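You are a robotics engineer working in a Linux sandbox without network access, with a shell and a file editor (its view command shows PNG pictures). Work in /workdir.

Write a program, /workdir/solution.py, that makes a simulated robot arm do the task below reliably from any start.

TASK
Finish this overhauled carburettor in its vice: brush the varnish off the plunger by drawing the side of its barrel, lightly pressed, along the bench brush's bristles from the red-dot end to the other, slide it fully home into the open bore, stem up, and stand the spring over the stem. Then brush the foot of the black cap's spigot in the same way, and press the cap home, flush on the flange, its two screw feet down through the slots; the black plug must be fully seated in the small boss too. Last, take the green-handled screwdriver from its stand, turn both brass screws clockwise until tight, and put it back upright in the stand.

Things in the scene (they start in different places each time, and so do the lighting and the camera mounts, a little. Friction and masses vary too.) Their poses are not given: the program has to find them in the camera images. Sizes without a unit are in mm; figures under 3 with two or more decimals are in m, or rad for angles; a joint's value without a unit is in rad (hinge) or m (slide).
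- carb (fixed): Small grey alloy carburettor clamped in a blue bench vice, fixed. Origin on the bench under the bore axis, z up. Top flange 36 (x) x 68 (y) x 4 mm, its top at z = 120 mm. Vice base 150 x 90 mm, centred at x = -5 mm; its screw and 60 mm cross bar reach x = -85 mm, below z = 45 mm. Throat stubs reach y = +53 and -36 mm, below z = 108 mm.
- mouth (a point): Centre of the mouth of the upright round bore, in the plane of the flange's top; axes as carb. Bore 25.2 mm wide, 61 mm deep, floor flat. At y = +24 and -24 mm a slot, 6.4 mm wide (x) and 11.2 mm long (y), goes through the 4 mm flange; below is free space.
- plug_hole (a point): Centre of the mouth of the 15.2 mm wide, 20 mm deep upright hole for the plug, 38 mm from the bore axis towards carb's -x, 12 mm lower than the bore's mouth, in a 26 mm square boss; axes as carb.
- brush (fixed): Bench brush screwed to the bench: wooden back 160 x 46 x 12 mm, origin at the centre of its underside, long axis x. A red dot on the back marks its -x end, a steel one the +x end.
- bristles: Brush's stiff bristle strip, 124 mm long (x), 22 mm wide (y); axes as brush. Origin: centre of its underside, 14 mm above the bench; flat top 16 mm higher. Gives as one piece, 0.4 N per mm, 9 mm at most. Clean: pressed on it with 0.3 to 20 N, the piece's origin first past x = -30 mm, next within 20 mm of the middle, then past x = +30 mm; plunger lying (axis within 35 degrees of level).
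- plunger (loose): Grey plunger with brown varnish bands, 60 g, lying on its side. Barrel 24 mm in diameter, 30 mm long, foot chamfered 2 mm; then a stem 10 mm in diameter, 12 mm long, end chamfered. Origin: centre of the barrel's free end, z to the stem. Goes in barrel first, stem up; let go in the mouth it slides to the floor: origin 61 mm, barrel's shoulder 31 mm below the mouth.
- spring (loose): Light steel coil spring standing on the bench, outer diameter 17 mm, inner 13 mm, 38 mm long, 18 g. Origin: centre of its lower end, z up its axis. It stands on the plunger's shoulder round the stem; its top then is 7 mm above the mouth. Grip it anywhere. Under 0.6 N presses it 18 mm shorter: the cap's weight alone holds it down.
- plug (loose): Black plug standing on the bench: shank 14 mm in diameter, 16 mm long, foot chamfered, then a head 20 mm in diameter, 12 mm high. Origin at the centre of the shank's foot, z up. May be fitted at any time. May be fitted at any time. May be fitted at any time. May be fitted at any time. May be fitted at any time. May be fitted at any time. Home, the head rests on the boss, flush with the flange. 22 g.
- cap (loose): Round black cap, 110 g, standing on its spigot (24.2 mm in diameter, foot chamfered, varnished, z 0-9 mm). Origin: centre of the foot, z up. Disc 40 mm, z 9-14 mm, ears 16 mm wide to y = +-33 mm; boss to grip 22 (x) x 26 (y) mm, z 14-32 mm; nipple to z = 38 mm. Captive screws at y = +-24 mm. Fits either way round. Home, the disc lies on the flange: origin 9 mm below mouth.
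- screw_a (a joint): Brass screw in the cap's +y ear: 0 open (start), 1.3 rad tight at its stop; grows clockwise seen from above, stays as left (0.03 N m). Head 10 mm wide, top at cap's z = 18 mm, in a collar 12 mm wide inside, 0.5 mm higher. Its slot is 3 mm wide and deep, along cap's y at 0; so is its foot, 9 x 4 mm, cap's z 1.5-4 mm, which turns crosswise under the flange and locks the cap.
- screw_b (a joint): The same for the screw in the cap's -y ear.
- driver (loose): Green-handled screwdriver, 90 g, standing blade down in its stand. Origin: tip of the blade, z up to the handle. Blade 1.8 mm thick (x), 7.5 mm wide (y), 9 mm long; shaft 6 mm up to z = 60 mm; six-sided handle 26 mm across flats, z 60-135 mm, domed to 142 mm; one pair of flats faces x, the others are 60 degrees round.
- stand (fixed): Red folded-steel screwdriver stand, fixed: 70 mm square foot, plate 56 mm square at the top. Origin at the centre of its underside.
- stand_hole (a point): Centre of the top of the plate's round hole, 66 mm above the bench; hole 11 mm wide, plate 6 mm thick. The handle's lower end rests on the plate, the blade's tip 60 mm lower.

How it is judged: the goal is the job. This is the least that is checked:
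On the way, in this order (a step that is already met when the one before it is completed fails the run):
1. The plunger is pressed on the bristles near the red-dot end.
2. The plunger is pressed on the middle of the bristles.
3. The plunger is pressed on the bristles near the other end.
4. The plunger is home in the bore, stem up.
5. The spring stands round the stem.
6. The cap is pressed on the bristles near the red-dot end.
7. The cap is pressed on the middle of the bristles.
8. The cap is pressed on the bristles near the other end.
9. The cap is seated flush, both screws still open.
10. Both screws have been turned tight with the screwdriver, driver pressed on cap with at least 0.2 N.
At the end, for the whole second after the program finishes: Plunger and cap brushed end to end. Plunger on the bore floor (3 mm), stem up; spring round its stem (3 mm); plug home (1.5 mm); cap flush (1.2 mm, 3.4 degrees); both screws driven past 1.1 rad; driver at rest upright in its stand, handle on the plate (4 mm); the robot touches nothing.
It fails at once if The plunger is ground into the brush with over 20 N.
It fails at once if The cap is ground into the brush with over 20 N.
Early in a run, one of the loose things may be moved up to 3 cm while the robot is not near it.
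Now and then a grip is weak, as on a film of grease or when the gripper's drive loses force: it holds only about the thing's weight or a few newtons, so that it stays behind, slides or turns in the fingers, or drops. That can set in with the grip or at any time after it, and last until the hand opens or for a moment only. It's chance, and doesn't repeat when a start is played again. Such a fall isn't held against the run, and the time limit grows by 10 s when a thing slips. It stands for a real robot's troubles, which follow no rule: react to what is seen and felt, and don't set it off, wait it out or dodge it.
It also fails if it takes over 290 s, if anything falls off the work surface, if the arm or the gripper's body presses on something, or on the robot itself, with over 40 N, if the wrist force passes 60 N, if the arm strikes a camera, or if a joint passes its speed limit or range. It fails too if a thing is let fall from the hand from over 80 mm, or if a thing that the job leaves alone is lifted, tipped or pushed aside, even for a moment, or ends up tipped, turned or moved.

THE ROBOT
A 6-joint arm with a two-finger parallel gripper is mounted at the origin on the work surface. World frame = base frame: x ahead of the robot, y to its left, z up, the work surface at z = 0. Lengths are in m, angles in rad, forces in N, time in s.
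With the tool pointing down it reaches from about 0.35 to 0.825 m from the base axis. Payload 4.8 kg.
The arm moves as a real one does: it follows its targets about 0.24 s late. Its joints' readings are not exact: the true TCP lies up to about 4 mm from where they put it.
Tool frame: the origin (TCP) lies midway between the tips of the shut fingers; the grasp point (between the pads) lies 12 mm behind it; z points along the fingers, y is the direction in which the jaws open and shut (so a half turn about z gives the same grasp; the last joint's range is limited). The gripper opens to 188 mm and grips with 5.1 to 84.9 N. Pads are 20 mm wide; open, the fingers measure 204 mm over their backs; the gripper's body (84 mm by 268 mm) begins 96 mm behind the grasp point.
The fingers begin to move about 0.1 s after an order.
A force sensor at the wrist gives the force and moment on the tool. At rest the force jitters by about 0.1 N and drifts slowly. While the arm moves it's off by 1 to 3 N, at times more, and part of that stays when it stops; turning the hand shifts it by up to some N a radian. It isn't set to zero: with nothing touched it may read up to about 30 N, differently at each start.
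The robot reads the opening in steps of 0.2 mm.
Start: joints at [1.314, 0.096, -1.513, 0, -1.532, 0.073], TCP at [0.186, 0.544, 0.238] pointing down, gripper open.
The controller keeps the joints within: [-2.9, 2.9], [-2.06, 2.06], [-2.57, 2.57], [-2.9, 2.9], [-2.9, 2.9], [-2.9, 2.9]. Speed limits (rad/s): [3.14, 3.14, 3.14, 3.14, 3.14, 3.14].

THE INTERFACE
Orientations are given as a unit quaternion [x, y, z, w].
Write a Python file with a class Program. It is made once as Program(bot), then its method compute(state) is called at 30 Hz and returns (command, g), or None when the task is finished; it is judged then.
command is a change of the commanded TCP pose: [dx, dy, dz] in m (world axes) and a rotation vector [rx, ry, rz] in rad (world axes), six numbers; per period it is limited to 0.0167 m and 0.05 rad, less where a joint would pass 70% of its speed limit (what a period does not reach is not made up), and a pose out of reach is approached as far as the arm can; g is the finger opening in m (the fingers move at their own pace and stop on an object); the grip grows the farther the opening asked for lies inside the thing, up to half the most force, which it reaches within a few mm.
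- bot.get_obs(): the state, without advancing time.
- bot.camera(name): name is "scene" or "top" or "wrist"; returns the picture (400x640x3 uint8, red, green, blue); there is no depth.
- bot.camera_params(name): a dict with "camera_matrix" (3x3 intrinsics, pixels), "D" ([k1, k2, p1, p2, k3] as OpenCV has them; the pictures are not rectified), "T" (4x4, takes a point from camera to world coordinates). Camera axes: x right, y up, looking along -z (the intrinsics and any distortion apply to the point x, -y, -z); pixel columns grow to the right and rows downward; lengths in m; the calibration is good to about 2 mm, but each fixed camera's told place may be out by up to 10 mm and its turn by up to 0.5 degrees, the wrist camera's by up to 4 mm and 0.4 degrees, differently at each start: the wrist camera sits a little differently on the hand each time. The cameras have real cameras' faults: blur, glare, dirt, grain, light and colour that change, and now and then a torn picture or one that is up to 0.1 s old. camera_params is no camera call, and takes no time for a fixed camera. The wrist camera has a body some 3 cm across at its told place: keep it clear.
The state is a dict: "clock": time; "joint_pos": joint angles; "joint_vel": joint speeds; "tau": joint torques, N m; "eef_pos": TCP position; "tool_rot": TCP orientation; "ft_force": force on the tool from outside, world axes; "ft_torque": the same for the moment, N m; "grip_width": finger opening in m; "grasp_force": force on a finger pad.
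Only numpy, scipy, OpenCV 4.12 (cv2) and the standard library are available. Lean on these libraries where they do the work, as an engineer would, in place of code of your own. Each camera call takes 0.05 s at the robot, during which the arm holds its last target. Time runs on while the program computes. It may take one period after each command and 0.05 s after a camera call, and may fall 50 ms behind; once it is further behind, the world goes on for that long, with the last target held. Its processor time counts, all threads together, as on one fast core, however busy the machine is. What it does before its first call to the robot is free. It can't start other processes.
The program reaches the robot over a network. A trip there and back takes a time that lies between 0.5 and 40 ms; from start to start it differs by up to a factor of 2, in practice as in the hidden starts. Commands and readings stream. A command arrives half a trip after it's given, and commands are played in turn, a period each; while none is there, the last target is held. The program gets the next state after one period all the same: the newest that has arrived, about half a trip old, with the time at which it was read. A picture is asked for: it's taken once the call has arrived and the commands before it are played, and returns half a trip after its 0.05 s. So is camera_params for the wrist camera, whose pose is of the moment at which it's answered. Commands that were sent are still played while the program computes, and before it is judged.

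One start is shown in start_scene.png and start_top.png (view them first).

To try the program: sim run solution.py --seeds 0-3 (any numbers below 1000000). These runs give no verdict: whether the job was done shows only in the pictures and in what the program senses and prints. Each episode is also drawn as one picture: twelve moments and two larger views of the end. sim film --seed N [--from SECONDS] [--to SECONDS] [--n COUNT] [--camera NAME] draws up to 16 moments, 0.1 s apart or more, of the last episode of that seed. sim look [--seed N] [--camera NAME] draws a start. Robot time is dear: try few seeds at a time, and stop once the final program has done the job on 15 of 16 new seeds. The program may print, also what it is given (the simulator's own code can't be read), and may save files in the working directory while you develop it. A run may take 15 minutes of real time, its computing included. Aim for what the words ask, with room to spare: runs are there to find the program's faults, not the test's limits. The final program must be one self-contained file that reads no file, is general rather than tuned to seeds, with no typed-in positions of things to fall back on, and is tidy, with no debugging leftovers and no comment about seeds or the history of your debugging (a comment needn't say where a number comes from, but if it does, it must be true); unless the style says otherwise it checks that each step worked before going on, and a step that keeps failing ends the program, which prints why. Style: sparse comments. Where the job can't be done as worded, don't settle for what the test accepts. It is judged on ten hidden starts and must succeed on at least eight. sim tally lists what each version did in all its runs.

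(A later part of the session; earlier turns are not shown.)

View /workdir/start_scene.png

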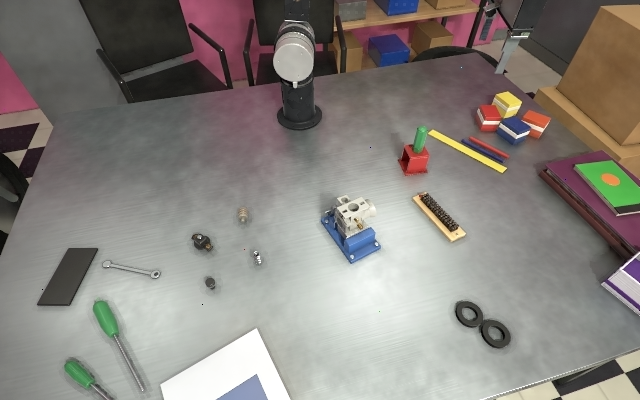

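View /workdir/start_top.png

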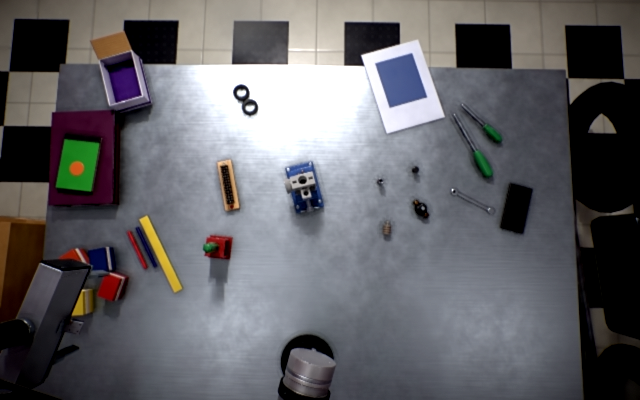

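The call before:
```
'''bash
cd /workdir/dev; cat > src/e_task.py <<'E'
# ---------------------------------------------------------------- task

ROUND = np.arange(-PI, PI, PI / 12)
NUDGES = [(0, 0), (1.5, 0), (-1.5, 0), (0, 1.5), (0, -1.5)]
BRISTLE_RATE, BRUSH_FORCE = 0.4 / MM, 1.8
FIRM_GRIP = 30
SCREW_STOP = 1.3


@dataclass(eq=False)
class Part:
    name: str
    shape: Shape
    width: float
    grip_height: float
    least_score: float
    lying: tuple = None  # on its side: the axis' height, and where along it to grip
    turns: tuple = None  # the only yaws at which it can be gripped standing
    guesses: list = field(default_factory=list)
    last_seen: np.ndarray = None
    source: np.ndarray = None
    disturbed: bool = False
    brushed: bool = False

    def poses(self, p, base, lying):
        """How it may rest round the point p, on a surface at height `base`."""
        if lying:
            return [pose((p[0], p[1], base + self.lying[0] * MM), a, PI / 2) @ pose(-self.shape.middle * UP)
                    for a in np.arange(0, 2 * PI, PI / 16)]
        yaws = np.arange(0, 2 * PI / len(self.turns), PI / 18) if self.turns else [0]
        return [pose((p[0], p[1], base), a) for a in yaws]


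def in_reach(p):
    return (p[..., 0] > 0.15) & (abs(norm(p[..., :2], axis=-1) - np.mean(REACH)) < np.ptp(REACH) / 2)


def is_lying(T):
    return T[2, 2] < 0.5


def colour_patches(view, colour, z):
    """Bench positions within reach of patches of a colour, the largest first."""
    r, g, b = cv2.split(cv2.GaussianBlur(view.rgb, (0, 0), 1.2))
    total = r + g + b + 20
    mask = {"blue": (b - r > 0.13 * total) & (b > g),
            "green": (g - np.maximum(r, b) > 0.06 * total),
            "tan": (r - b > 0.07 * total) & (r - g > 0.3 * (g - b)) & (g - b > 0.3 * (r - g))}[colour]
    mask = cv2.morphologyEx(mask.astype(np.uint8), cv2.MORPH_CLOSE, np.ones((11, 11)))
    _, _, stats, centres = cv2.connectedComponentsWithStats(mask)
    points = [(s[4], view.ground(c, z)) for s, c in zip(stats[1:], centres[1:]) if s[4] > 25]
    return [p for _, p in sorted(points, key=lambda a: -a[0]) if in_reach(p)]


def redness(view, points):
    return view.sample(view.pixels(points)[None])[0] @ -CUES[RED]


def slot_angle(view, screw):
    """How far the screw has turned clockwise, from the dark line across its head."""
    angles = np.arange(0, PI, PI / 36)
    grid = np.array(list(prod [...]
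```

```text
seed 0: ran (190.54 s, 5.03 s of it while the program computed)
  peaks (forces smoothed over 0.04 s; joint_speed as a share of its limit): {'wrist_N': 10.79, 'joint_speed': 0.55}
  printed:
    key 26f6
    134 s, the screws: the driver gives way when pressed
    Done after 189 s.
seed 1: ran (162.97 s, 5.07 s of it while the program computed)
  peaks (forces smoothed over 0.04 s; joint_speed as a share of its limit): {'wrist_N': 9.98, 'joint_speed': 0.47}
  printed:
    key ecdf
    Done after 161 s.
seed 2: ran (163.96 s, 5.15 s of it while the program computed)
  peaks (forces smoothed over 0.04 s; joint_speed as a share of its limit): {'wrist_N': 13.21, 'joint_speed': 0.52}
  printed:
    key a107
    Done after 162 s.
seed 3: ran (162.16 s, 5.27 s of it while the program computed)
  peaks (forces smoothed over 0.04 s; joint_speed as a share of its limit): {'wrist_N': 12.87, 'joint_speed': 0.52}
  printed:
    key 4c8b
    Done after 161 s.
4 run
== 26f6
1.9 v1 fixture green 0.807 <[365.31 315.06   1.01] y1.080 z1.00> [346.56 331.86 105.  ]
4.0 v3 fixture tan 0.762 <[568.61 276.79  -0.48] y0.118 z1.00> [572.37 273.89  12.  ]
6.3 v5 fixture blue 0.722 <[539.8   -8.69   3.62] y-0.380 z1.00> [577.16 -25.19  30.  ]
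12.9 v8 calib [0.722 0.759 0.68 0.712] <[542.85  -8.47   2.95] y-0.385 z1.00> <[  75.1   -15.66 -199.77] y-4.707 z0.97>
12.9 v8 dots [0.631 0.234] <[571.21 278.67   2.95] y0.112 z1.00>
15.3 v9 survey cap [[0.696 <[ 606.95 -318.55    2.95] y-3.411 z1.00>] [0.696 <[ 606.95 -318.55    2.95] y-3.411 z1.00>] [0.285 <[ 427.41 -234.77    2.95] y-4.703 z1.00>] [0.264 <[ 482.25 -550.7     2.95] y-3.673 z1.00>]]
15.3 v9 survey plug [[0.758 <[ 547.6  -225.37    2.95] y-0.045 z1.00>] [0.43 <[ 489.78 -357.6     2.95] y-0.011 z1.00>] [0.409 <[ 526.73 -455.69    2.95] y-0.016 z1.00>] [0.417 <[ 422.23 -243.65    2.95] y0.008 z1.00>]]
15.3 v9 survey plunger [[0.465 <[389.16 -74.09  14.65] y1.039 z0.00>] [0.361 <[ 416.12 -225.09   14.65] y-0.335 z0.00>] [0.178 <[ 473.78 -576.39   14.65] y1.024 z0.00>] [0.15 <[ 499.66 -638.89   14.65] y-3.705 z0.00>]]
15.3 v9 survey spring [[0.382 <[ 431.61 -227.02    2.95] y0.061 z1.00>] [0.371 <[ 471.36 -361.94    2.95] y0.020 z1.00>] [0.338 <[ 532.84 -450.84    2.95] y-0.028 z1.00>] [0.392 <[ 480.08 -560.28    2.95] y0.068 z1.00>]]
18.7 v10 first plunger [[0.0974 <[422.96 -13.29  14.65] y-0.403 z0.00>]]
20.5 v11 first plunger [[0.542 <[ 415.68 -225.     14.65] y-0.332 z0.00>]]
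22.0 v12 second plunger 0.465 <[ 415.83 -225.2    14.65] y-0.326 z0.00>
26.4 v12 grip plunger 0.0228 42.4 [-0.23  0.    0.2 ]
27.5 v13 hold plunger 0.172 0.272 [2.48 0.   0.23] -0.09 0.0228 42.4
32.0 v14 hold plunger 0.269 0.31 [-1.99 -0.   -0.04] 0.116 0.0228 42.4
33.5 v14 brush 1.57 0.00124
38.1 v15 hold plunger 0.343 0.349 [ 0.47  0.   -0.38] -0.022 0.0228 42.4
38.1 v15 brushed 1.83
42.0 v16 hold plunger 0.226 0.248 [1.89 0.   0.2 ] -0.0861 0.0228 42.4
42.0 v16 carb 0.735 [-0.2   0.54 -0.04]
44.2 v16 feel 0.155 0.000254 [ 0.22 -1.29]
44.6 v16 feel -0.317 0.000758 [ 0.22 -1.37]
44.6 v16 insert plunger (0, 0) 0.000758 [ 0.22 -1.37]
48.4 v18 inspect plunger [[0.557 [-0.64  0.15  1.44]] [0.55 [-0.14 -0.18  3.71]] [0.517 [ 0.25 -0.37  5.67]] [0.424 [-0.02  0.78 13.33]]] 0
50.8 v19 first spring [[0.28 <[ 443.26 -175.34    2.95] y-0.019 z1.00>]]
52.3 v20 second spring 0.199 <[ 443.12 -171.48    2.88] y0.036 z1.00>
54.0 v21 first spring [[0.58 <[ 484.77 -358.06    2.95] y0.234 z1.00>]]
55.4 v22 second spring 0.556 <[ 484.88 -357.96    2.68] y0.412 z1.00>
58.6 v22 grip spring 0.0158 42.4 [-0.26  0.   -0.08]
59.7 v23 hold spring 0.473 0.498 [-4.19 -0.    0.66] 0.126 0.0158 42.4
62.7 v24 hold spring 0.476 0.577 [-0.55 -0.   -0.24] 0.0385 0.0158 42.4
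65.0 v24 feel 0.109 0.000309 [ 0.22 -0.16]
65.8 v24 feel 0.216 0.0012 [ 0.18 -0.16]
65.8 v24 insert spring (0, 0) 0.0012 [ 0.18 -0.16]
69.1 v26 inspect spring [[0.663 [-0.92 -0.41 -3.49]] [0.649 [-0.85 -0.33 -2.41]] [0.425 [-0.92  0.37  9.12]] [0.401 [-0.45  0.13 10.89]]] 0
72.0 v27 first cap [[0.61 <[ 607.67 -317.88    2.95] y-3.412 z1.00>]]
73.5 v28 second cap 0.644 <[ 607.47 -317.9    -0.01] y-3.410 z1.00>
76.8 v28 grip cap 0.0217 42.4 [-0.41  0.   -0.03]
78.0 v29 hold cap 0.501 0.607 [ 0.   -1.24 -0.12] -9.46e-19 0.0217 42.4
81.9 v30 hold cap 0.404 0.565 [-0.    0.95 -1.02] -8.46e-19 0.0217 42.4
83.4 v30 brush 1.89 0.0012
88.0 v31 hold cap 0.49 0.639 [ 0.   -1.59 -0.69] -5.36e-18 0.0217 42.4
88.0 v31 brushed 2.22
91.0 v32 hold cap 0.441 0.573 [-0.    0.56 -1.18] -1.07e-18 0.0217 42.4
93.8 v32 feel 0.472 0.000328 [ 0.25 -0.04]
95.0 v32 seat 10.6
95.0 v32 insert cap (0, 0) 0.00161 [ 0.23 -0.32]
98.3 v34 inspect cap [[0.686 [ 0.17 -0.63 -3.52]] [0.678 [ 0.17 -0.51 -2.81]] [0.659 [ 0.16 -0.4  -1.94]] [0.34 [-0.36  1.08 10.55]]] 0.00126
100.2 v35 first plug [[0.836 <[ 547.33 -225.36    2.95] y-0.021 z1.00>]]
101.6 v36 second plug 0.721 <[ 547.5  -225.31    1.03] y-0.001 z1.00>
104.8 v36 grip plug 0.0188 42.5 [-0.07  0.   -0.03]
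105.9 v37 hold plug 0.43 0.653 [-4.85 -0.    0.46] 0.202 0.0188 42.4
109.6 v38 hold plug 0.478 0.676 [-4.78 -0.    0.73] 0.201 0.0188 42.4
111.7 v38 feel 0.319 0.000288 [-0.21 -0.21]
112.2 v38 feel -0.361 0.000811 [-0.33 -0.2 ]
113.5 v38 seat 9.64
113.5 v38 insert plug (0, 0) -0.00229 [-0.11 -0.12]
116.8 v40 inspect plug [[0.545 [-0.76  0.18 -2.63]] [0.534 [-0.49  0.25 -1.  ]] [0.434 [-0.07  0.43  8.2 ]] [0.383 [ 0.4   0.62 17.71]]] 0
118.8 v41 first driver [[0.819 <[367.01 317.02   8.95] y0.147 z1.00>]]
120.3 v42 second driver 0.844 <[367.09 317.08   5.81] y0.182 z1.00>
124.1 v42 grip driver 0.0257 42.4 [-0.07  0.   -0.06]
125.1 v43 hold driver 0.717 0.827 [-0.08 -0.04 -0.03] 0.00465 0.0257 42.4
127.2 v44 blade [0.135 0.317 0.466]
130.6 v45 hold driver 0.511 0.685 [ 0.    0.73 -0.07] -6.41e-19 0.0257 42.4
133.6 v45 slot 0 1.34 0.00576 [ 0.19 -0.41]
** 134 s, the screws: the driver gives way when pressed
137.2 v46 hold driver 0.722 0.826 [ 0.    0.5  -0.04] -3.17e-19 0.0257 42.4
139.4 v46 feel 0.172 0.000311 [ 0.08 -0.04]
141.0 v46 feel -0.572 0.00123 [ 0.07 -0.07]
142.3 v46 seat 10.7
142.3 v46 insert driver (0, 0) -0.00163 [ 0.36 -0.29]
145.1 v47 first driver [[0.894 <[367.43 317.37   7.35] y0.510 z1.00>]]
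146.5 v48 second driver 0.853 <[367.48 317.36   5.91] y0.512 z1.00>
150.4 v48 grip driver 0.0257 42.4 [ 0.1   0.   -0.06]
151.4 v49 hold driver 0.706 0.71 [-0.39 -0.23  0.01] 0.00546 0.0257 42.4
153.5 v50 blade [0.171 0.253 0.573]
156.8 v51 hold driver 0.736 0.716 [ 0.    0.36 -0.01] -5.01e-19 0.0257 42.4
160.1 v51 slot 0 6.17 0.00322 [ 0.2  -0.26]
163.6 v51 turn [[0.21 0.05 -0.09 0.01 0.16] [0.43 0.24 -0.12 0.02 0.15] [0.64 0.45 -0.01 0.04 0.15] [0.85 0.66 0.38 0.06 0.15] [1.07 0.87 0.59 0.08 0.15] [1.28 1.09 -0.57 0.11 0.16] [1.38 1.28 -0.86 0.14 0.14] [1.46 1.39 -1.35 0.16 0.14] [1.54 1.47 -1.04 0.17 0.14] [1.62 1.55 -1.21 0.19 0.15] [1.7 1.63 -0.9 0.21 0.16] [1.78 1.71 0.45 0.21 0.14] [1.86 1.79 1.11 0.23 0.14]]
166.0 v52 angle -0.0299
169.3 v53 hold driver 0.649 0.623 [0.   0.14 0.01] -2.12e-19 0.0257 42.4
172.5 v53 slot 0 1.59 0.00572 [ 0.25 -0.2 ]
176.0 v53 turn [[0.21 0.06 0.7 0.01 0.16] [0.43 0.24 1.07 0.02 0.16] [0.64 0.45 0.4 0.06 0.18] [0.85 0.66 0.49 0.08 0.2] [1.07 0.87 1.25 0.11 0.2] [1.28 1.09 1 0.15 0.2] [1.38 1.27 1.26 0.17 0.19] [1.46 1.38 0.77 0.19 0.19] [1.54 1.46 1.25 0.21 0.18] [1.62 1.54 1.31 0.22 0.18] [1.7 1.62 1.12 0.24 0.2] [1.78 1.7 1.31 0.24 0.19] [1.86 1.78 1.27 0.26 0.2]]
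178.4 v54 angle 1.36
181.9 v55 hold driver 0.836 0.778 [-0.   -0.19  0.04] 5.49e-19 0.0257 42.4
184.0 v55 feel 0.0332 0.00033 [ 0.21 -0.21]
185.6 v55 feel 0.208 0.00123 [ 0.19 -0.22]
187.0 v55 seat 10.3
187.0 v55 insert driver (0, 0) -0.00165 [ 0.31 -0.19]
188.8 v56 back 0.855 <[367.46 317.     6.38] y0.334 z1.00>
** Done after 189 s.
== ecdf
2.1 v1 fixture green 0.725 <[363.35 263.55  -0.39] y-4.673 z1.00> [368.23 261.34 105.  ]
4.2 v3 fixture tan 0.709 <[542.52 259.95  -0.59] y-3.183 z1.00> [566.95 242.51  12.  ]
6.3 v5 fixture blue 0.805 <[531.91  58.73   3.18] y0.358 z1.00> [569.38  41.7   30.  ]
13.0 v8 calib [0.809 0.785 0.801 0.783] <[534.47  56.14   3.35] y0.355 z1.00> <[  74.77  -10.88 -200.22] y-4.707 z0.97>
13.0 v8 dots [0.205 1.03] <[546.54 258.6    3.35] y-3.187 z1.00>
15.6 v9 survey cap [[0.685 <[ 576.   -218.81    3.35] y-4.061 z1.00>] [0.684 <[ 576.   -218.81    3.35] y-4.061 z1.00>] [0.244 <[ 396.47 -254.49    3.35] y0.942 z1.00>] [0.201 <[ 475.84 -349.85    3.35] y1.350 z1.00>]]
15.6 v9 survey plug [[0.656 <[ 484.96 -358.37    3.35] y0.113 z1.00>] [0.572 <[ 588.44 -302.5     3.35] y-0.022 z1.00>] [0.531 <[ 400.93 -246.76    3.35] y0.016 z1.00>] [0.521 <[ 527.96 -452.39    3.35] y-0.134 z1.00>]]
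15.6 v9 survey plunger [[0.356 <[ 382.24 -249.84   15.05] y-0.510 z0.00>] [0.275 <[ 734.12 -269.57   15.05] y-4.448 z0.00>] [0.283 <[ 800.65 -203.98   15.05] y-3.733 z0.00>] [0.205 <[ 416.04 -604.7    15.05] y-0.257 z0.00>]]
15.6 v9 survey spring [[0.718 <[ 590.82 -306.25    3.35] y-0.325 z1.00>] [0.421 <[ 531.96 -450.39    3.35] y-0.027 z1.00>] [0.337 <[ 425.39 -609.02    3.35] y0.013 z1.00>] [0.293 <[ 478.   -560.66    3.35] y0.102 z1.00>]]
19.1 v10 first plunger [[0.472 <[ 381.17 -250.06   15.05] y-0.526 z0.00>]]
20.7 v11 second plunger 0.48 <[ 381.3  -250.15   15.05] y-0.518 z0.00>
24.8 v11 grip plunger 0.023 23.9 [-0.23  0.    0.15]
25.8 v12 hold plunger 0.16 0.32 [4.24 0.   0.35] -0.198 0.0228 42.5
30.6 v13 hold plunger 0.377 0.379 [ 0.12  0.   -0.22] -0.00147 0.0228 42.4
32.1 v13 brush 1.92 0.00122
36.8 v14 hold plunger 0.269 0.273 [ 0.43  0.   -0.28] -0.027 0.0228 42.4
36.8 v14 brushed 2.36
40.9 v15 hold plunger 0.228 0.364 [-0.43 -0.   -0.08] -0.0472 0.0228 42.4
40.9 v15 carb 0.806 [-0.19 -0.39 -0.02]
42.9 v15 feel -0.606 0.000614 [ 0.42 -0.29]
43.4 v15 feel 1.29 0.000628 [-0.33 -0.29]
43.4 v15 insert plunger (0, 0) 0.000628 [-0.33 -0.29]
47.1 v17 inspect plunger [[0.517 [-0.72  0.73 -0.72]] [0.483 [-0.85  0.74  5.47]] [0.505 [-0.89  0.73 10.28]] [0.468 [-0.97  0.87 14.43]]] 0
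49.2 v18 first spring [[0.602 <[ 591.14 -306.77    3.35] y-0.208 z1.00>]]
50.7 v19 second spring 0.512 <[ 591.36 -306.41    1.6 ] y0.129 z1.00>
53.9 v19 grip spring 0.0158 42.4 [-0.27  0.   -0.06]
55.1 v20 hold spring 0.332 0.468 [-3.96 -0.    0.37] 0.112 0.0158 42.4
58.0 v21 hold spring 0.372 0.497 [-1.15 -0.   -0.02] 0.00958 0.0158 42.4
60.3 v21 feel -0.273 0.000377 [ 0.23 -0.37]
61.1 v21 feel 0.193 0.00124 [ 0.19 -0.38]
61.1 v21 insert spring (0, 0) 0.00124 [ 0.19 -0.38]
64.4 v23 inspect spring [[0.822 [-0.27  0.48 -4.44]] [0.814 [-0.22  0.51 -3.73]] [0.788 [-0.17  0.54 -2.55]] [0.365 [-0.08  0.63 11.97]]] 0
66.6 v24 first cap [[0.627 <[ 576.29 -219.38    3.35] y-4.062 z1.00>]]
68.0 v25 second cap 0.687 <[ 576.21 -219.38   -0.04] y-4.066 z1.00>
71.3 v25 grip cap 0.0217 42.4 [-0.13  0.   -0.01]
72.5 v26 hold cap 0.581 0.646 [-0.    1.3  -0.41] 6.22e-18 0.0217 42.4
76.9 v27 hold cap 0.555 0.562 [ 0.   -0.11  0.38] -3.24e-19 0.0217 42.4
78.4 v27 brush -0.0877 0.00107
80.1 v27 brush 1.64 -0.00298
84.7 v28 hold cap 0.581 0.632 [-0.    1.05  0.26] 4.01e-18 0.0217 42.4
84.7 v28 brushed 1.48
87.6 v29 hold cap 0.611 0.618 [-0.    0.07  0.13] 5.01e-19 0.0217 42.4
90.5 v29 feel 2.38 0.00102 [0.29 0.01]
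91.8 v29 seat 0.306
91.8 v29 insert cap (0, 0) -0.00355 [0.22 0.48]
95.0 v31 inspect cap [[0.706 [-0.07  0.48 -3.79]] [0.702 [-0.02  0.43 -3.19]] [0.559 [0.15 0.49 1.09]] [0.403 [ 0.78 -0.16  9.06]]] -0.000943
98.1 v32 first plug [[0.825 <[ 485.66 -359.1     3.35] y-0.021 z1.00>]]
99.6 v33 second plug 0.745 <[ 485.69 -359.37    2.3 ] y-0.094 z1.00>
102.7 v33 grip plug 0.0188 42.4 [-0.43  0.   -0.01]
103.8 v34 hold plug 0.442 0.613 [-4.66 -0.    0.37] 0.195 0.0188 42.4
107.4 v35 hold plug 0.46 0.782 [-3.67 -0.    0.37] 0.168 0.0188 42.4
109.5 v35 feel -0.302 0.00035 [ 0.19 -0.36]
110.0 v35 feel 0.0504 0.000863 [ 0.2  -0.37]
111.3 v35 seat 10.1
111.3 v35 insert plug (0, 0) -0.00151 [ 0.2  -0.37]
114.7 v37 inspect plug [[0.695 [-0.06  0.09 -0.96]] [0.687 [-0.02  0.1   0.44]] [0.643 [-0.02  0.13  3.17]] [0.542 [-0.18  0.16 11.9 ]]] 0
116.6 v38 first driver [[0.809 <[367.64 262.17   9.35] y-0.036 z1.00>]]
118.1 v39 second driver 0.786 <[367.63 262.03   6.79] y-0.100 z1.00>
122.1 v39 grip driver 0.026 42.4 [-0.12  0.   -0.07]
123.2 v40 hold driver 0.732 0.713 [-0.24 -0.14  0.05] 0.00297 0.026 42.4
125.2 v41 blade [0.799 0.43 0.226]
128.3 v42 hold driver 0.466 0.505 [-0.51 -0.29  0.06] 0.00221 0.026 42.4
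131.5 v42 slot 0 3.8 0.00532 [ 0.14 -0.11]
134.9 v42 turn [[0.21 0.06 1.85 0 0.16] [0.43 0.24 1.69 -0.02 0.16] [0.64 0.45 1.54 -0 0.17] [0.85 0.66 1.72 0.02 0.19] [1.07 0.87 1.86 0.04 0.2] [1.28 1.09 1.42 0.06 0.19] [1.38 1.27 1.59 0.09 0.19] [1.46 1.38 1.58 0.11 0.18] [1.54 1.46 1.61 0.13 0.19] [1.62 1.54 0.96 0.15 0.18] [1.7 1.62 1.94 0.16 0.18] [1.78 1.7 3.85 0.18 0.18] [1.86 1.78 3.9 0.19 0.18]]
137.3 v43 angle 1.08
140.6 v44 hold driver 0.467 0.469 [-0.56 -0.32  0.01] 0.0041 0.026 42.4
145.2 v44 slot 0 6.19 0.00276 [ 0.07 -0.19]
148.6 v44 turn [[0.21 0.06 0.02 -0 0.16] [0.43 0.24 0.07 -0.01 0.15] [0.64 0.45 -0.25 -0.02 0.15] [0.85 0.66 -1.38 -0.01 0.16] [1.07 0.87 -0.55 0 0.15] [1.28 1.09 0.06 0.03 0.15] [1.38 1.28 -0.44 0.05 0.14] [1.46 1.38 -0.01 0.08 0.14] [1.54 1.47 0.18 0.09 0.15] [1.62 1.55 -0.35 0.12 0.16] [1.7 1.63 0.32 0.12 0.14] [1.78 1.71 0.37 0.14 0.15] [1.86 1.79 -0 0.17 0.15]]
151.0 v45 angle 0.011
154.3 v46 hold driver 0.616 0.707 [-0.7  -0.4  -0.02] 0.013 0.026 42.4
156.5 v46 feel 0.08 0.000329 [-0.1  0.2]
158.1 v46 feel -0.182 0.00125 [-0.14  0.22]
159.5 v46 seat 10.8
159.5 v46 insert driver (0, 0) -0.000517 [-0.03  0.24]
161.3 v47 back 0.768 <[367.55 262.09   6.24] y0.903 z1.00>
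** Done after 161 s.
== a107
1.9 v1 fixture green 0.829 <[352.01 297.44   0.52] y1.221 z1.00> [345.39 309.38 105.  ]
4.0 v3 fixture tan 0.637 <[558.36 268.1   -1.33] y-3.368 z1.00> [569.84 267.96  12.  ]
6.4 v5 fixture blue 0.688 <[515.09  -6.73   1.75] y-0.325 z1.00> [563.8  -17.86  30.  ]
13.0 v8 calib [0.686 0.721 0.652 0.724] <[518.48  -5.89   2.87] y-0.327 z1.00> <[  76.38  -14.   -201.38] y1.569 z0.97>
13.0 v8 dots [0.211 0.513] <[560.66 271.53   2.87] y-3.367 z1.00>
15.5 v9 survey cap [[0.576 <[ 570.15 -182.64    2.87] y0.919 z1.00>] [0.575 <[ 570.14 -182.64    2.87] y0.920 z1.00>] [0.28 <[ 427.57 -232.65    2.87] y1.251 z1.00>] [0.251 <[ 482.33 -550.38    2.87] y-3.688 z1.00>]]
15.5 v9 survey plug [[0.815 <[ 588.98 -340.31    2.87] y0.052 z1.00>] [0.421 <[ 456.35 -354.28    2.87] y-0.015 z1.00>] [0.383 <[ 424.2  -236.85    2.87] y-0.012 z1.00>] [0.43 <[ 526.13 -455.71    2.87] y-0.007 z1.00>]]
15.5 v9 survey plunger [[0.359 <[ 418.79 -217.72   14.57] y-0.586 z0.00>] [0.194 <[ 532.94 -450.5    14.57] y-2.100 z0.00>] [0.181 <[ 469.69 -574.24   14.57] y1.371 z0.00>] [0.177 <[ 204.83 -429.9    14.57] y-2.116 z0.00>]]
15.5 v9 survey spring [[0.442 <[ 466.42 -351.55    2.87] y-0.321 z1.00>] [0.385 <[ 528.1  -460.59    2.87] y-0.223 z1.00>] [0.325 <[ 477.25 -559.73    2.87] y-0.007 z1.00>] [0.28 <[ 423.92 -613.05    2.87] y0.012 z1.00>]]
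19.2 v10 first plunger [[0.562 <[ 418.83 -217.62   14.57] y-0.596 z0.00>]]
20.8 v11 second plunger 0.523 <[ 419.   -217.73   14.57] y-0.595 z0.00>
24.8 v11 grip plunger 0.0228 42.4 [-0.26  0.    0.19]
25.8 v12 hold plunger 0.161 0.218 [2.55 0.   0.09] -0.141 0.0228 42.4
30.6 v13 hold plunger 0.189 0.351 [-1.83 -0.    0.38] 0.125 0.0228 42.5
32.1 v13 brush 1.72 0.00127
36.7 v14 hold plunger 0.336 0.362 [ 0.03  0.   -0.16] 0.016 0.0228 42.5
36.7 v14 brushed 1.9
40.8 v15 hold plunger 0.242 0.266 [-0.37 -0.   -0.26] 0.00717 0.0228 42.5
40.8 v15 carb 0.733 [ 0.05 -1.08  0.08]
42.9 v15 feel 0.227 0.000288 [ 0.15 -0.12]
43.4 v15 feel -0.0921 0.000641 [ 0.17 -0.04]
43.4 v15 insert plunger (0, 0) 0.000641 [ 0.17 -0.04]
47.4 v17 inspect plunger [[0.496 [-0.41 -0.12  0.2 ]] [0.489 [-0.36  0.16  2.1 ]] [0.363 [-0.69  0.04 10.2 ]] [0.399 [-0.85  0.23 16.85]]] 0
49.6 v18 first spring [[0.552 <[ 466.07 -353.1     2.87] y0.281 z1.00>]]
51.0 v19 second spring 0.446 <[ 465.95 -353.13   -0.34] y0.031 z1.00>
54.2 v19 grip spring 0.016 42.4 [-0.31  0.   -0.03]
55.3 v20 hold spring 0.333 0.469 [-1.9  -0.    0.11] 0.0431 0.016 42.4
58.4 v21 hold spring 0.355 0.534 [-1.65 -0.   -0.32] 0.0451 0.016 42.4
60.6 v21 feel -0.141 0.000326 [ 0.24 -0.3 ]
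61.4 v21 feel -0.366 0.00122 [ 0.22 -0.3 ]
61.4 v21 insert spring (0, 0) 0.00122 [ 0.22 -0.3 ]
64.7 v23 inspect spring [[0.728 [ 0.61  1.24 -4.03]] [0.712 [ 0.66  1.28 -2.88]] [0.334 [ 0.34  1.41 12.19]] [0.331 [ 0.79  1.24 13.88]]] 0
67.0 v24 first cap [[0.625 <[ 569.68 -181.74    2.87] y0.919 z1.00>]]
68.6 v25 second cap 0.636 <[ 569.51 -181.72    0.21] y0.920 z1.00>
71.9 v25 grip cap 0.0217 42.4 [-0.29  0.   -0.04]
73.0 v26 hold cap 0.512 0.534 [-0.    0.83  0.24] 4.26e-18 0.0217 42.4
77.2 v27 hold cap 0.514 0.532 [-0.    0.04  0.65] 9e-19 0.0217 42.4
78.6 v27 brush 0.0692 0.00113
80.3 v27 brush 1.79 -0.00292
84.9 v28 hold cap 0.579 0.64 [-0.    1.25  0.52] 5.56e-18 0.0217 42.4
84.9 v28 brushed 2.4
88.2 v29 hold cap 0.553 0.614 [-0.    0.94 -0.07] 4.31e-18 0.0217 42.4
91.0 v29 feel 0.373 0.000333 [ 0.23 -0.01]
92.3 v29 seat 6.55
92.3 v29 insert cap (0, 0) -0.00292 [ 0.47 -0.04]
95.5 v31 inspect cap [[0.636 [ 0.04  0.23 -2.5 ]] [0.633 [ 0.05  0.19 -2.08]] [0.624 [ 0.04  0.17 -1.58]] [0.271 [-0.14 -0.48 12.08]]] -0.00158
98.5 v32 first plug [[0.722 <[ 590.71 -340.1     2.87] y0.003 z1.00>]]
99.9 v33 second plug 0.621 <[ 590.04 -340.33    1.96] y0.077 z1.00>
103.1 v33 grip plug 0.0188 42.4 [-0.26  0.   -0.03]
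104.2 v34 hold plug 0.408 0.626 [-5.27 -0.    0.59] 0.22 0.0188 42.4
108.1 v35 hold plug 0.405 0.515 [-4.73 -0.    0.44] 0.185 0.0188 42.4
110.2 v35 feel -0.254 0.000265 [ 0.04 -0.07]
110.7 v35 feel 0.279 0.000799 [ 0.08 -0.06]
112.0 v35 seat 12
112.0 v35 insert plug (0, 0) -0.00178 [ 0.11 -0.04]
115.5 v37 inspect plug [[0.499 [-0.77  0.46 -2.5 ]] [0.486 [-0.4   0.4  -1.03]] [0.408 [-0.18  0.59  7.45]] [0.369 [ 0.17  0.7  14.1 ]]] 0
117.5 v38 first driver [[0.838 <[353.85 300.02   8.87] y0.816 z1.00>]]
119.1 v39 second driver 0.819 <[353.78 300.08   6.  ] y0.830 z1.00>
122.9 v39 grip driver 0.0257 42.4 [-0.28  0.   -0.07]
124.0 v40 hold driver 0.677 0.732 [-0.62  0.36  0.04] 0.00686 0.0257 42.4
126.1 v41 blade [0.475 0.251 0.684]
129.3 v42 hold driver 0.713 0.698 [-0.58 -0.33 -0.02] 0.00827 0.0257 42.4
134.0 v42 slot 0 2.09 0.0056 [ 0.15 -0.01]
137.5 v42 turn [[0.21 0.06 0.96 0 0.16] [0.43 0.24 0.6 0.03 0.17] [0.64 0.44 0.42 0.06 0.17] [0.85 0.66 1.18 0.09 0.2] [1.07 0.87 1.35 0.1 0.19] [1.28 1.08 0.84 0.12 0.19] [1.38 1.27 1.18 0.13 0.19] [1.46 1.38 0.89 0.13 0.18] [1.54 1.46 0.5 0.14 0.19] [1.62 1.54 0.95 0.14 0.18] [1.7 1.62 0.71 0.14 0.18] [1.78 1.7 1.91 0.14 0.18] [1.86 1.78 2.5 0.15 0.2]]
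139.8 v43 angle 1.21
143.1 v44 hold driver 0.701 0.725 [-0.59 -0.34 -0.04] 0.00902 0.0257 42.4
146.1 v44 slot 0 6.05 0.00345 [ 0.13 -0.54]
149.5 v44 turn [[0.21 0.06 -5.39 0 0.15] [0.43 0.24 -6.08 0.03 0.16] [0.64 0.45 -5.79 0.06 0.18] [0.85 0.66 -6.22 0.1 0.18] [1.07 0.87 -6.53 0.11 0.2] [1.28 1.09 -5.83 0.12 0.19] [1.38 1.27 -5.62 0.13 0.18] [1.46 1.38 -6.13 0.13 0.18] [1.54 1.46 -5.76 0.14 0.2] [1.62 1.54 -6.02 0.14 0.18] [1.7 1.62 -6.19 0.14 0.18] [1.78 1.7 -6.15 0.14 0.19] [1.86 1.78 -6.13 0.15 0.18]]
151.8 v45 angle 1.3
155.4 v46 hold driver 0.678 0.728 [-1.   -0.58  0.11] 0.0127 0.0257 42.4
157.5 v46 feel 0.00319 0.000366 [ 0.11 -0.11]
159.1 v46 feel -0.202 0.00128 [ 0.11 -0.11]
160.4 v46 seat 10.8
160.4 v46 insert driver (0, 0) -0.00159 [ 0.19 -0.09]
162.3 v47 back 0.715 <[353.88 300.14   6.75] y0.502 z1.00>
** Done after 162 s.
== 4c8b
2.1 v1 fixture green 0.748 <[375.5  267.54   0.06] y-4.696 z1.00> [374.99 268.45 105.  ]
4.0 v3 fixture tan 0.785 <[534.33 259.18   0.14] y-3.311 z1.00> [528.52 248.72  12.  ]
6.3 v5 fixture blue 0.713 <[505.77 -11.16   2.62] y0.071 z1.00> [545.8  -23.24  30.  ]
12.9 v8 calib [0.716 0.783 0.699 0.734] <[507.08 -11.69   3.03] y0.065 z1.00> <[  72.78  -14.34 -199.22] y-4.709 z0.97>
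12.9 v8 dots [0.175 0.743] <[535.26 259.53   3.03] y-3.315 z1.00>
15.3 v9 survey cap [[0.72 <[ 546.4  -191.31    3.03] y-4.123 z1.00>] [0.304 <[ 387.62 -230.36    3.03] y1.362 z1.00>] [0.235 <[ 481.37 -550.68    3.03] y-3.697 z1.00>] [0.28 <[ 428.08 -620.95    3.03] y-4.132 z1.00>]]
15.3 v9 survey plug [[0.836 <[ 586.64 -316.52    3.03] y-0.011 z1.00>] [0.511 <[ 382.62 -237.26    3.03] y-0.031 z1.00>] [0.487 <[ 526.12 -455.65    3.03] y-0.009 z1.00>] [0.407 <[ 473.41 -365.55    3.03] y-0.018 z1.00>]]
15.3 v9 survey plunger [[0.348 <[388.91 -91.73  14.73] y-2.113 z0.00>] [0.298 <[ 376.39 -219.7    14.73] y-0.456 z0.00>] [0.438 <[ 182.74 -425.92   14.73] y1.013 z0.00>] [0.24 <[ 798.37 -201.02   14.73] y-3.517 z0.00>]]
15.3 v9 survey spring [[0.483 <[ 483.33 -363.31    3.03] y-0.345 z1.00>] [0.454 <[ 374.73 -234.41    3.03] y0.025 z1.00>] [0.344 <[ 528.29 -460.45    3.03] y-0.244 z1.00>] [0.172 <[ 213.11 -447.06    3.03] y0.012 z1.00>]]
19.4 v10 first plunger [[0.0865 <[423.   -64.64  14.73] y-1.533 z0.00>]]
21.0 v11 first plunger [[0.558 <[ 375.08 -219.04   14.73] y-0.482 z0.00>]]
22.6 v12 second plunger 0.495 <[ 375.21 -219.19   14.73] y-0.477 z0.00>
26.6 v12 grip plunger 0.0228 42.4 [-0.2   0.    0.13]
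27.6 v13 hold plunger 0.203 0.258 [ 0.96  0.   -0.02] -0.0166 0.0228 42.4
32.4 v14 hold plunger 0.316 0.337 [-0.21 -0.   -0.04] 0.0322 0.0228 42.4
33.8 v14 brush 1.22 0.00119
38.5 v15 hold plunger 0.349 0.344 [ 0.42  0.   -0.22] -0.023 0.0228 42.4
38.5 v15 brushed 2.09
42.5 v16 hold plunger 0.25 0.258 [-0.32 -0.   -0.19] 0.0235 0.0228 42.4
42.5 v16 carb 0.846 [-0.35 -0.77 -0.11]
44.7 v16 feel -0.201 0.000325 [ 0.18 -0.16]
45.1 v16 feel -0.129 0.000716 [ 0.15 -0.16]
45.1 v16 insert plunger (0, 0) 0.000716 [ 0.15 -0.16]
49.1 v18 inspect plunger [[0.57 [-1.1  -0.11 -0.97]] [0.534 [-1.08  0.16  1.29]] [0.428 [-1.18  0.36  5.67]] [0.391 [-1.43  0.24 15.76]]] 0
51.2 v19 first spring [[0.64 <[ 483.36 -365.09    3.03] y0.147 z1.00>]]
52.7 v20 second spring 0.552 <[ 483.41 -364.97    0.9 ] y-0.070 z1.00>
55.9 v20 grip spring 0.0158 42.4 [-0.22  0.   -0.04]
57.0 v21 hold spring 0.407 0.59 [-1.63 -0.   -0.54] 0.0511 0.0158 42.4
59.9 v22 hold spring 0.478 0.619 [-1.08 -0.   -0.13] 0.0359 0.0158 42.4
62.1 v22 feel -0.172 0.000316 [ 0.16 -0.15]
62.9 v22 feel -0.125 0.00122 [ 0.14 -0.16]
62.9 v22 insert spring (0, 0) 0.00122 [ 0.14 -0.16]
66.3 v24 inspect spring [[0.747 [ 0.05  0.15 -3.53]] [0.741 [ 0.09  0.17 -3.11]] [0.405 [-0.21  0.85  7.48]] [0.375 [ 0.06  0.58 14.22]]] 0
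68.7 v25 first cap [[0.662 <[ 546.9  -191.14    3.03] y-4.128 z1.00>]]
70.1 v26 second cap 0.682 <[ 546.47 -191.43   -0.42] y-4.127 z1.00>
73.4 v26 grip cap 0.0217 42.4 [ 0.08  0.   -0.01]
74.5 v27 hold cap 0.492 0.53 [-0.    1.05  0.22] 4.89e-18 0.0217 42.4
78.5 v28 hold cap 0.585 0.699 [-0.    0.81  0.59] 8.4e-19 0.0217 42.4
80.0 v28 brush -0.0639 0.00107
81.6 v28 brush 1.52 -0.00296
86.3 v29 hold cap 0.543 0.655 [-0.    0.9   0.44] 2.76e-18 0.0217 42.4
86.3 v29 brushed 2.25
89.3 v30 hold cap 0.525 0.657 [-0.    1.49  0.19] 7.4e-18 0.0217 42.4
92.1 v30 feel -0.278 0.000345 [ 0.18 -0.11]
93.4 v30 seat 1.89
93.4 v30 insert cap (0, 0) -0.00363 [ 0.29 -0.11]
96.6 v32 inspect cap [[0.68 [ 0.54 -0.37 -3.74]] [0.672 [ 0.51 -0.32 -3.1 ]] [0.654 [ 0.47 -0.23 -2.18]] [0.323 [-0.36  0.95 10.05]]] -0.000393
98.7 v33 first plug [[0.838 <[ 587.14 -317.26    3.03] y0.008 z1.00>]]
100.1 v34 second plug 0.704 <[ 587.16 -317.21    1.63] y0.045 z1.00>
103.3 v34 grip plug 0.0188 42.4 [ 0.07  0.   -0.02]
104.4 v35 hold plug 0.367 0.689 [-4.81 -0.    0.42] 0.212 0.0188 42.4
108.1 v36 hold plug 0.429 0.646 [-4.38 -0.    0.43] 0.185 0.0188 42.4
110.2 v36 feel 0.241 0.000256 [-0.19 -0.18]
110.7 v36 feel 0.203 0.000745 [-0.17 -0.19]
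112.0 v36 seat 10.1
112.0 v36 insert plug (0, 0) -0.00222 [-0.2  -0.19]
115.4 v38 inspect plug [[0.575 [ 0.2  -0.1  -0.77]] [0.579 [ 0.28 -0.08 -0.07]] [0.556 [-0.4   0.39  9.27]] [0.555 [-0.34  0.59 14.57]]] 0
117.5 v39 first driver [[0.837 <[377.44 267.64   9.03] y0.637 z1.00>]]
119.1 v40 second driver 0.827 <[377.44 267.6    6.08] y0.643 z1.00>
122.8 v40 grip driver 0.026 42.4 [ 0.08  0.   -0.08]
123.9 v41 hold driver 0.61 0.724 [-0.7  -0.4   0.06] 0.0112 0.026 42.4
126.0 v42 blade [0.812 0.299 0.131]
129.1 v43 hold driver 0.476 0.649 [ 0.07  0.04 -0.08] 0.0046 0.026 42.4
132.1 v43 slot 0 6.29 0.00328 [ 0.14 -0.08]
135.6 v43 turn [[0.21 0.05 0.24 0.01 0.15] [0.43 0.23 0.04 0.02 0.15] [0.64 0.44 -0.97 0.02 0.15] [0.85 0.66 -1.1 0.04 0.16] [1.07 0.87 -0.69 0.06 0.16] [1.28 1.08 0.03 0.07 0.16] [1.38 1.27 -0.07 0.07 0.16] [1.46 1.38 0.2 0.08 0.15] [1.54 1.46 0.25 0.08 0.14] [1.62 1.54 -0.11 0.08 0.16] [1.7 1.62 0.94 0.09 0.15] [1.78 1.7 1.32 0.09 0.15] [1.86 1.78 1.08 0.09 0.16]]
137.9 v44 angle -0.000486
141.2 v45 hold driver 0.487 0.721 [-0.15 -0.09 -0.09] 0.00811 0.026 42.4
144.2 v45 slot 0 6.06 0.00335 [ 0.15 -0.18]
147.7 v45 turn [[0.21 0.06 0.15 0 0.16] [0.43 0.24 -0.16 0.01 0.16] [0.64 0.45 -0.34 0.03 0.15] [0.85 0.66 -0.82 0.04 0.16] [1.07 0.87 -0.4 0.05 0.15] [1.28 1.09 0.62 0.07 0.16] [1.38 1.28 -0.21 0.07 0.16] [1.46 1.38 0.13 0.08 0.15] [1.54 1.46 0.7 0.08 0.14] [1.62 1.55 0.54 0.08 0.15] [1.7 1.63 0.53 0.09 0.15] [1.78 1.71 1.14 0.09 0.15] [1.86 1.79 0.6 0.09 0.15]]
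150.0 v46 angle -0.0352
153.6 v47 hold driver 0.496 0.755 [-0.46 -0.26 -0.05] 0.0121 0.026 42.4
155.7 v47 feel -0.22 0.000334 [ 0.16 -0.17]
157.3 v47 feel 0.338 0.00124 [ 0.16 -0.18]
158.6 v47 seat 10.2
158.6 v47 insert driver (0, 0) -0.000515 [ 0.23 -0.18]
160.5 v48 back 0.817 <[377.48 266.75   4.95] y0.842 z1.00>
** Done after 161 s.

real	6m38.956s
user	0m0.080s
sys	0m0.021s
```

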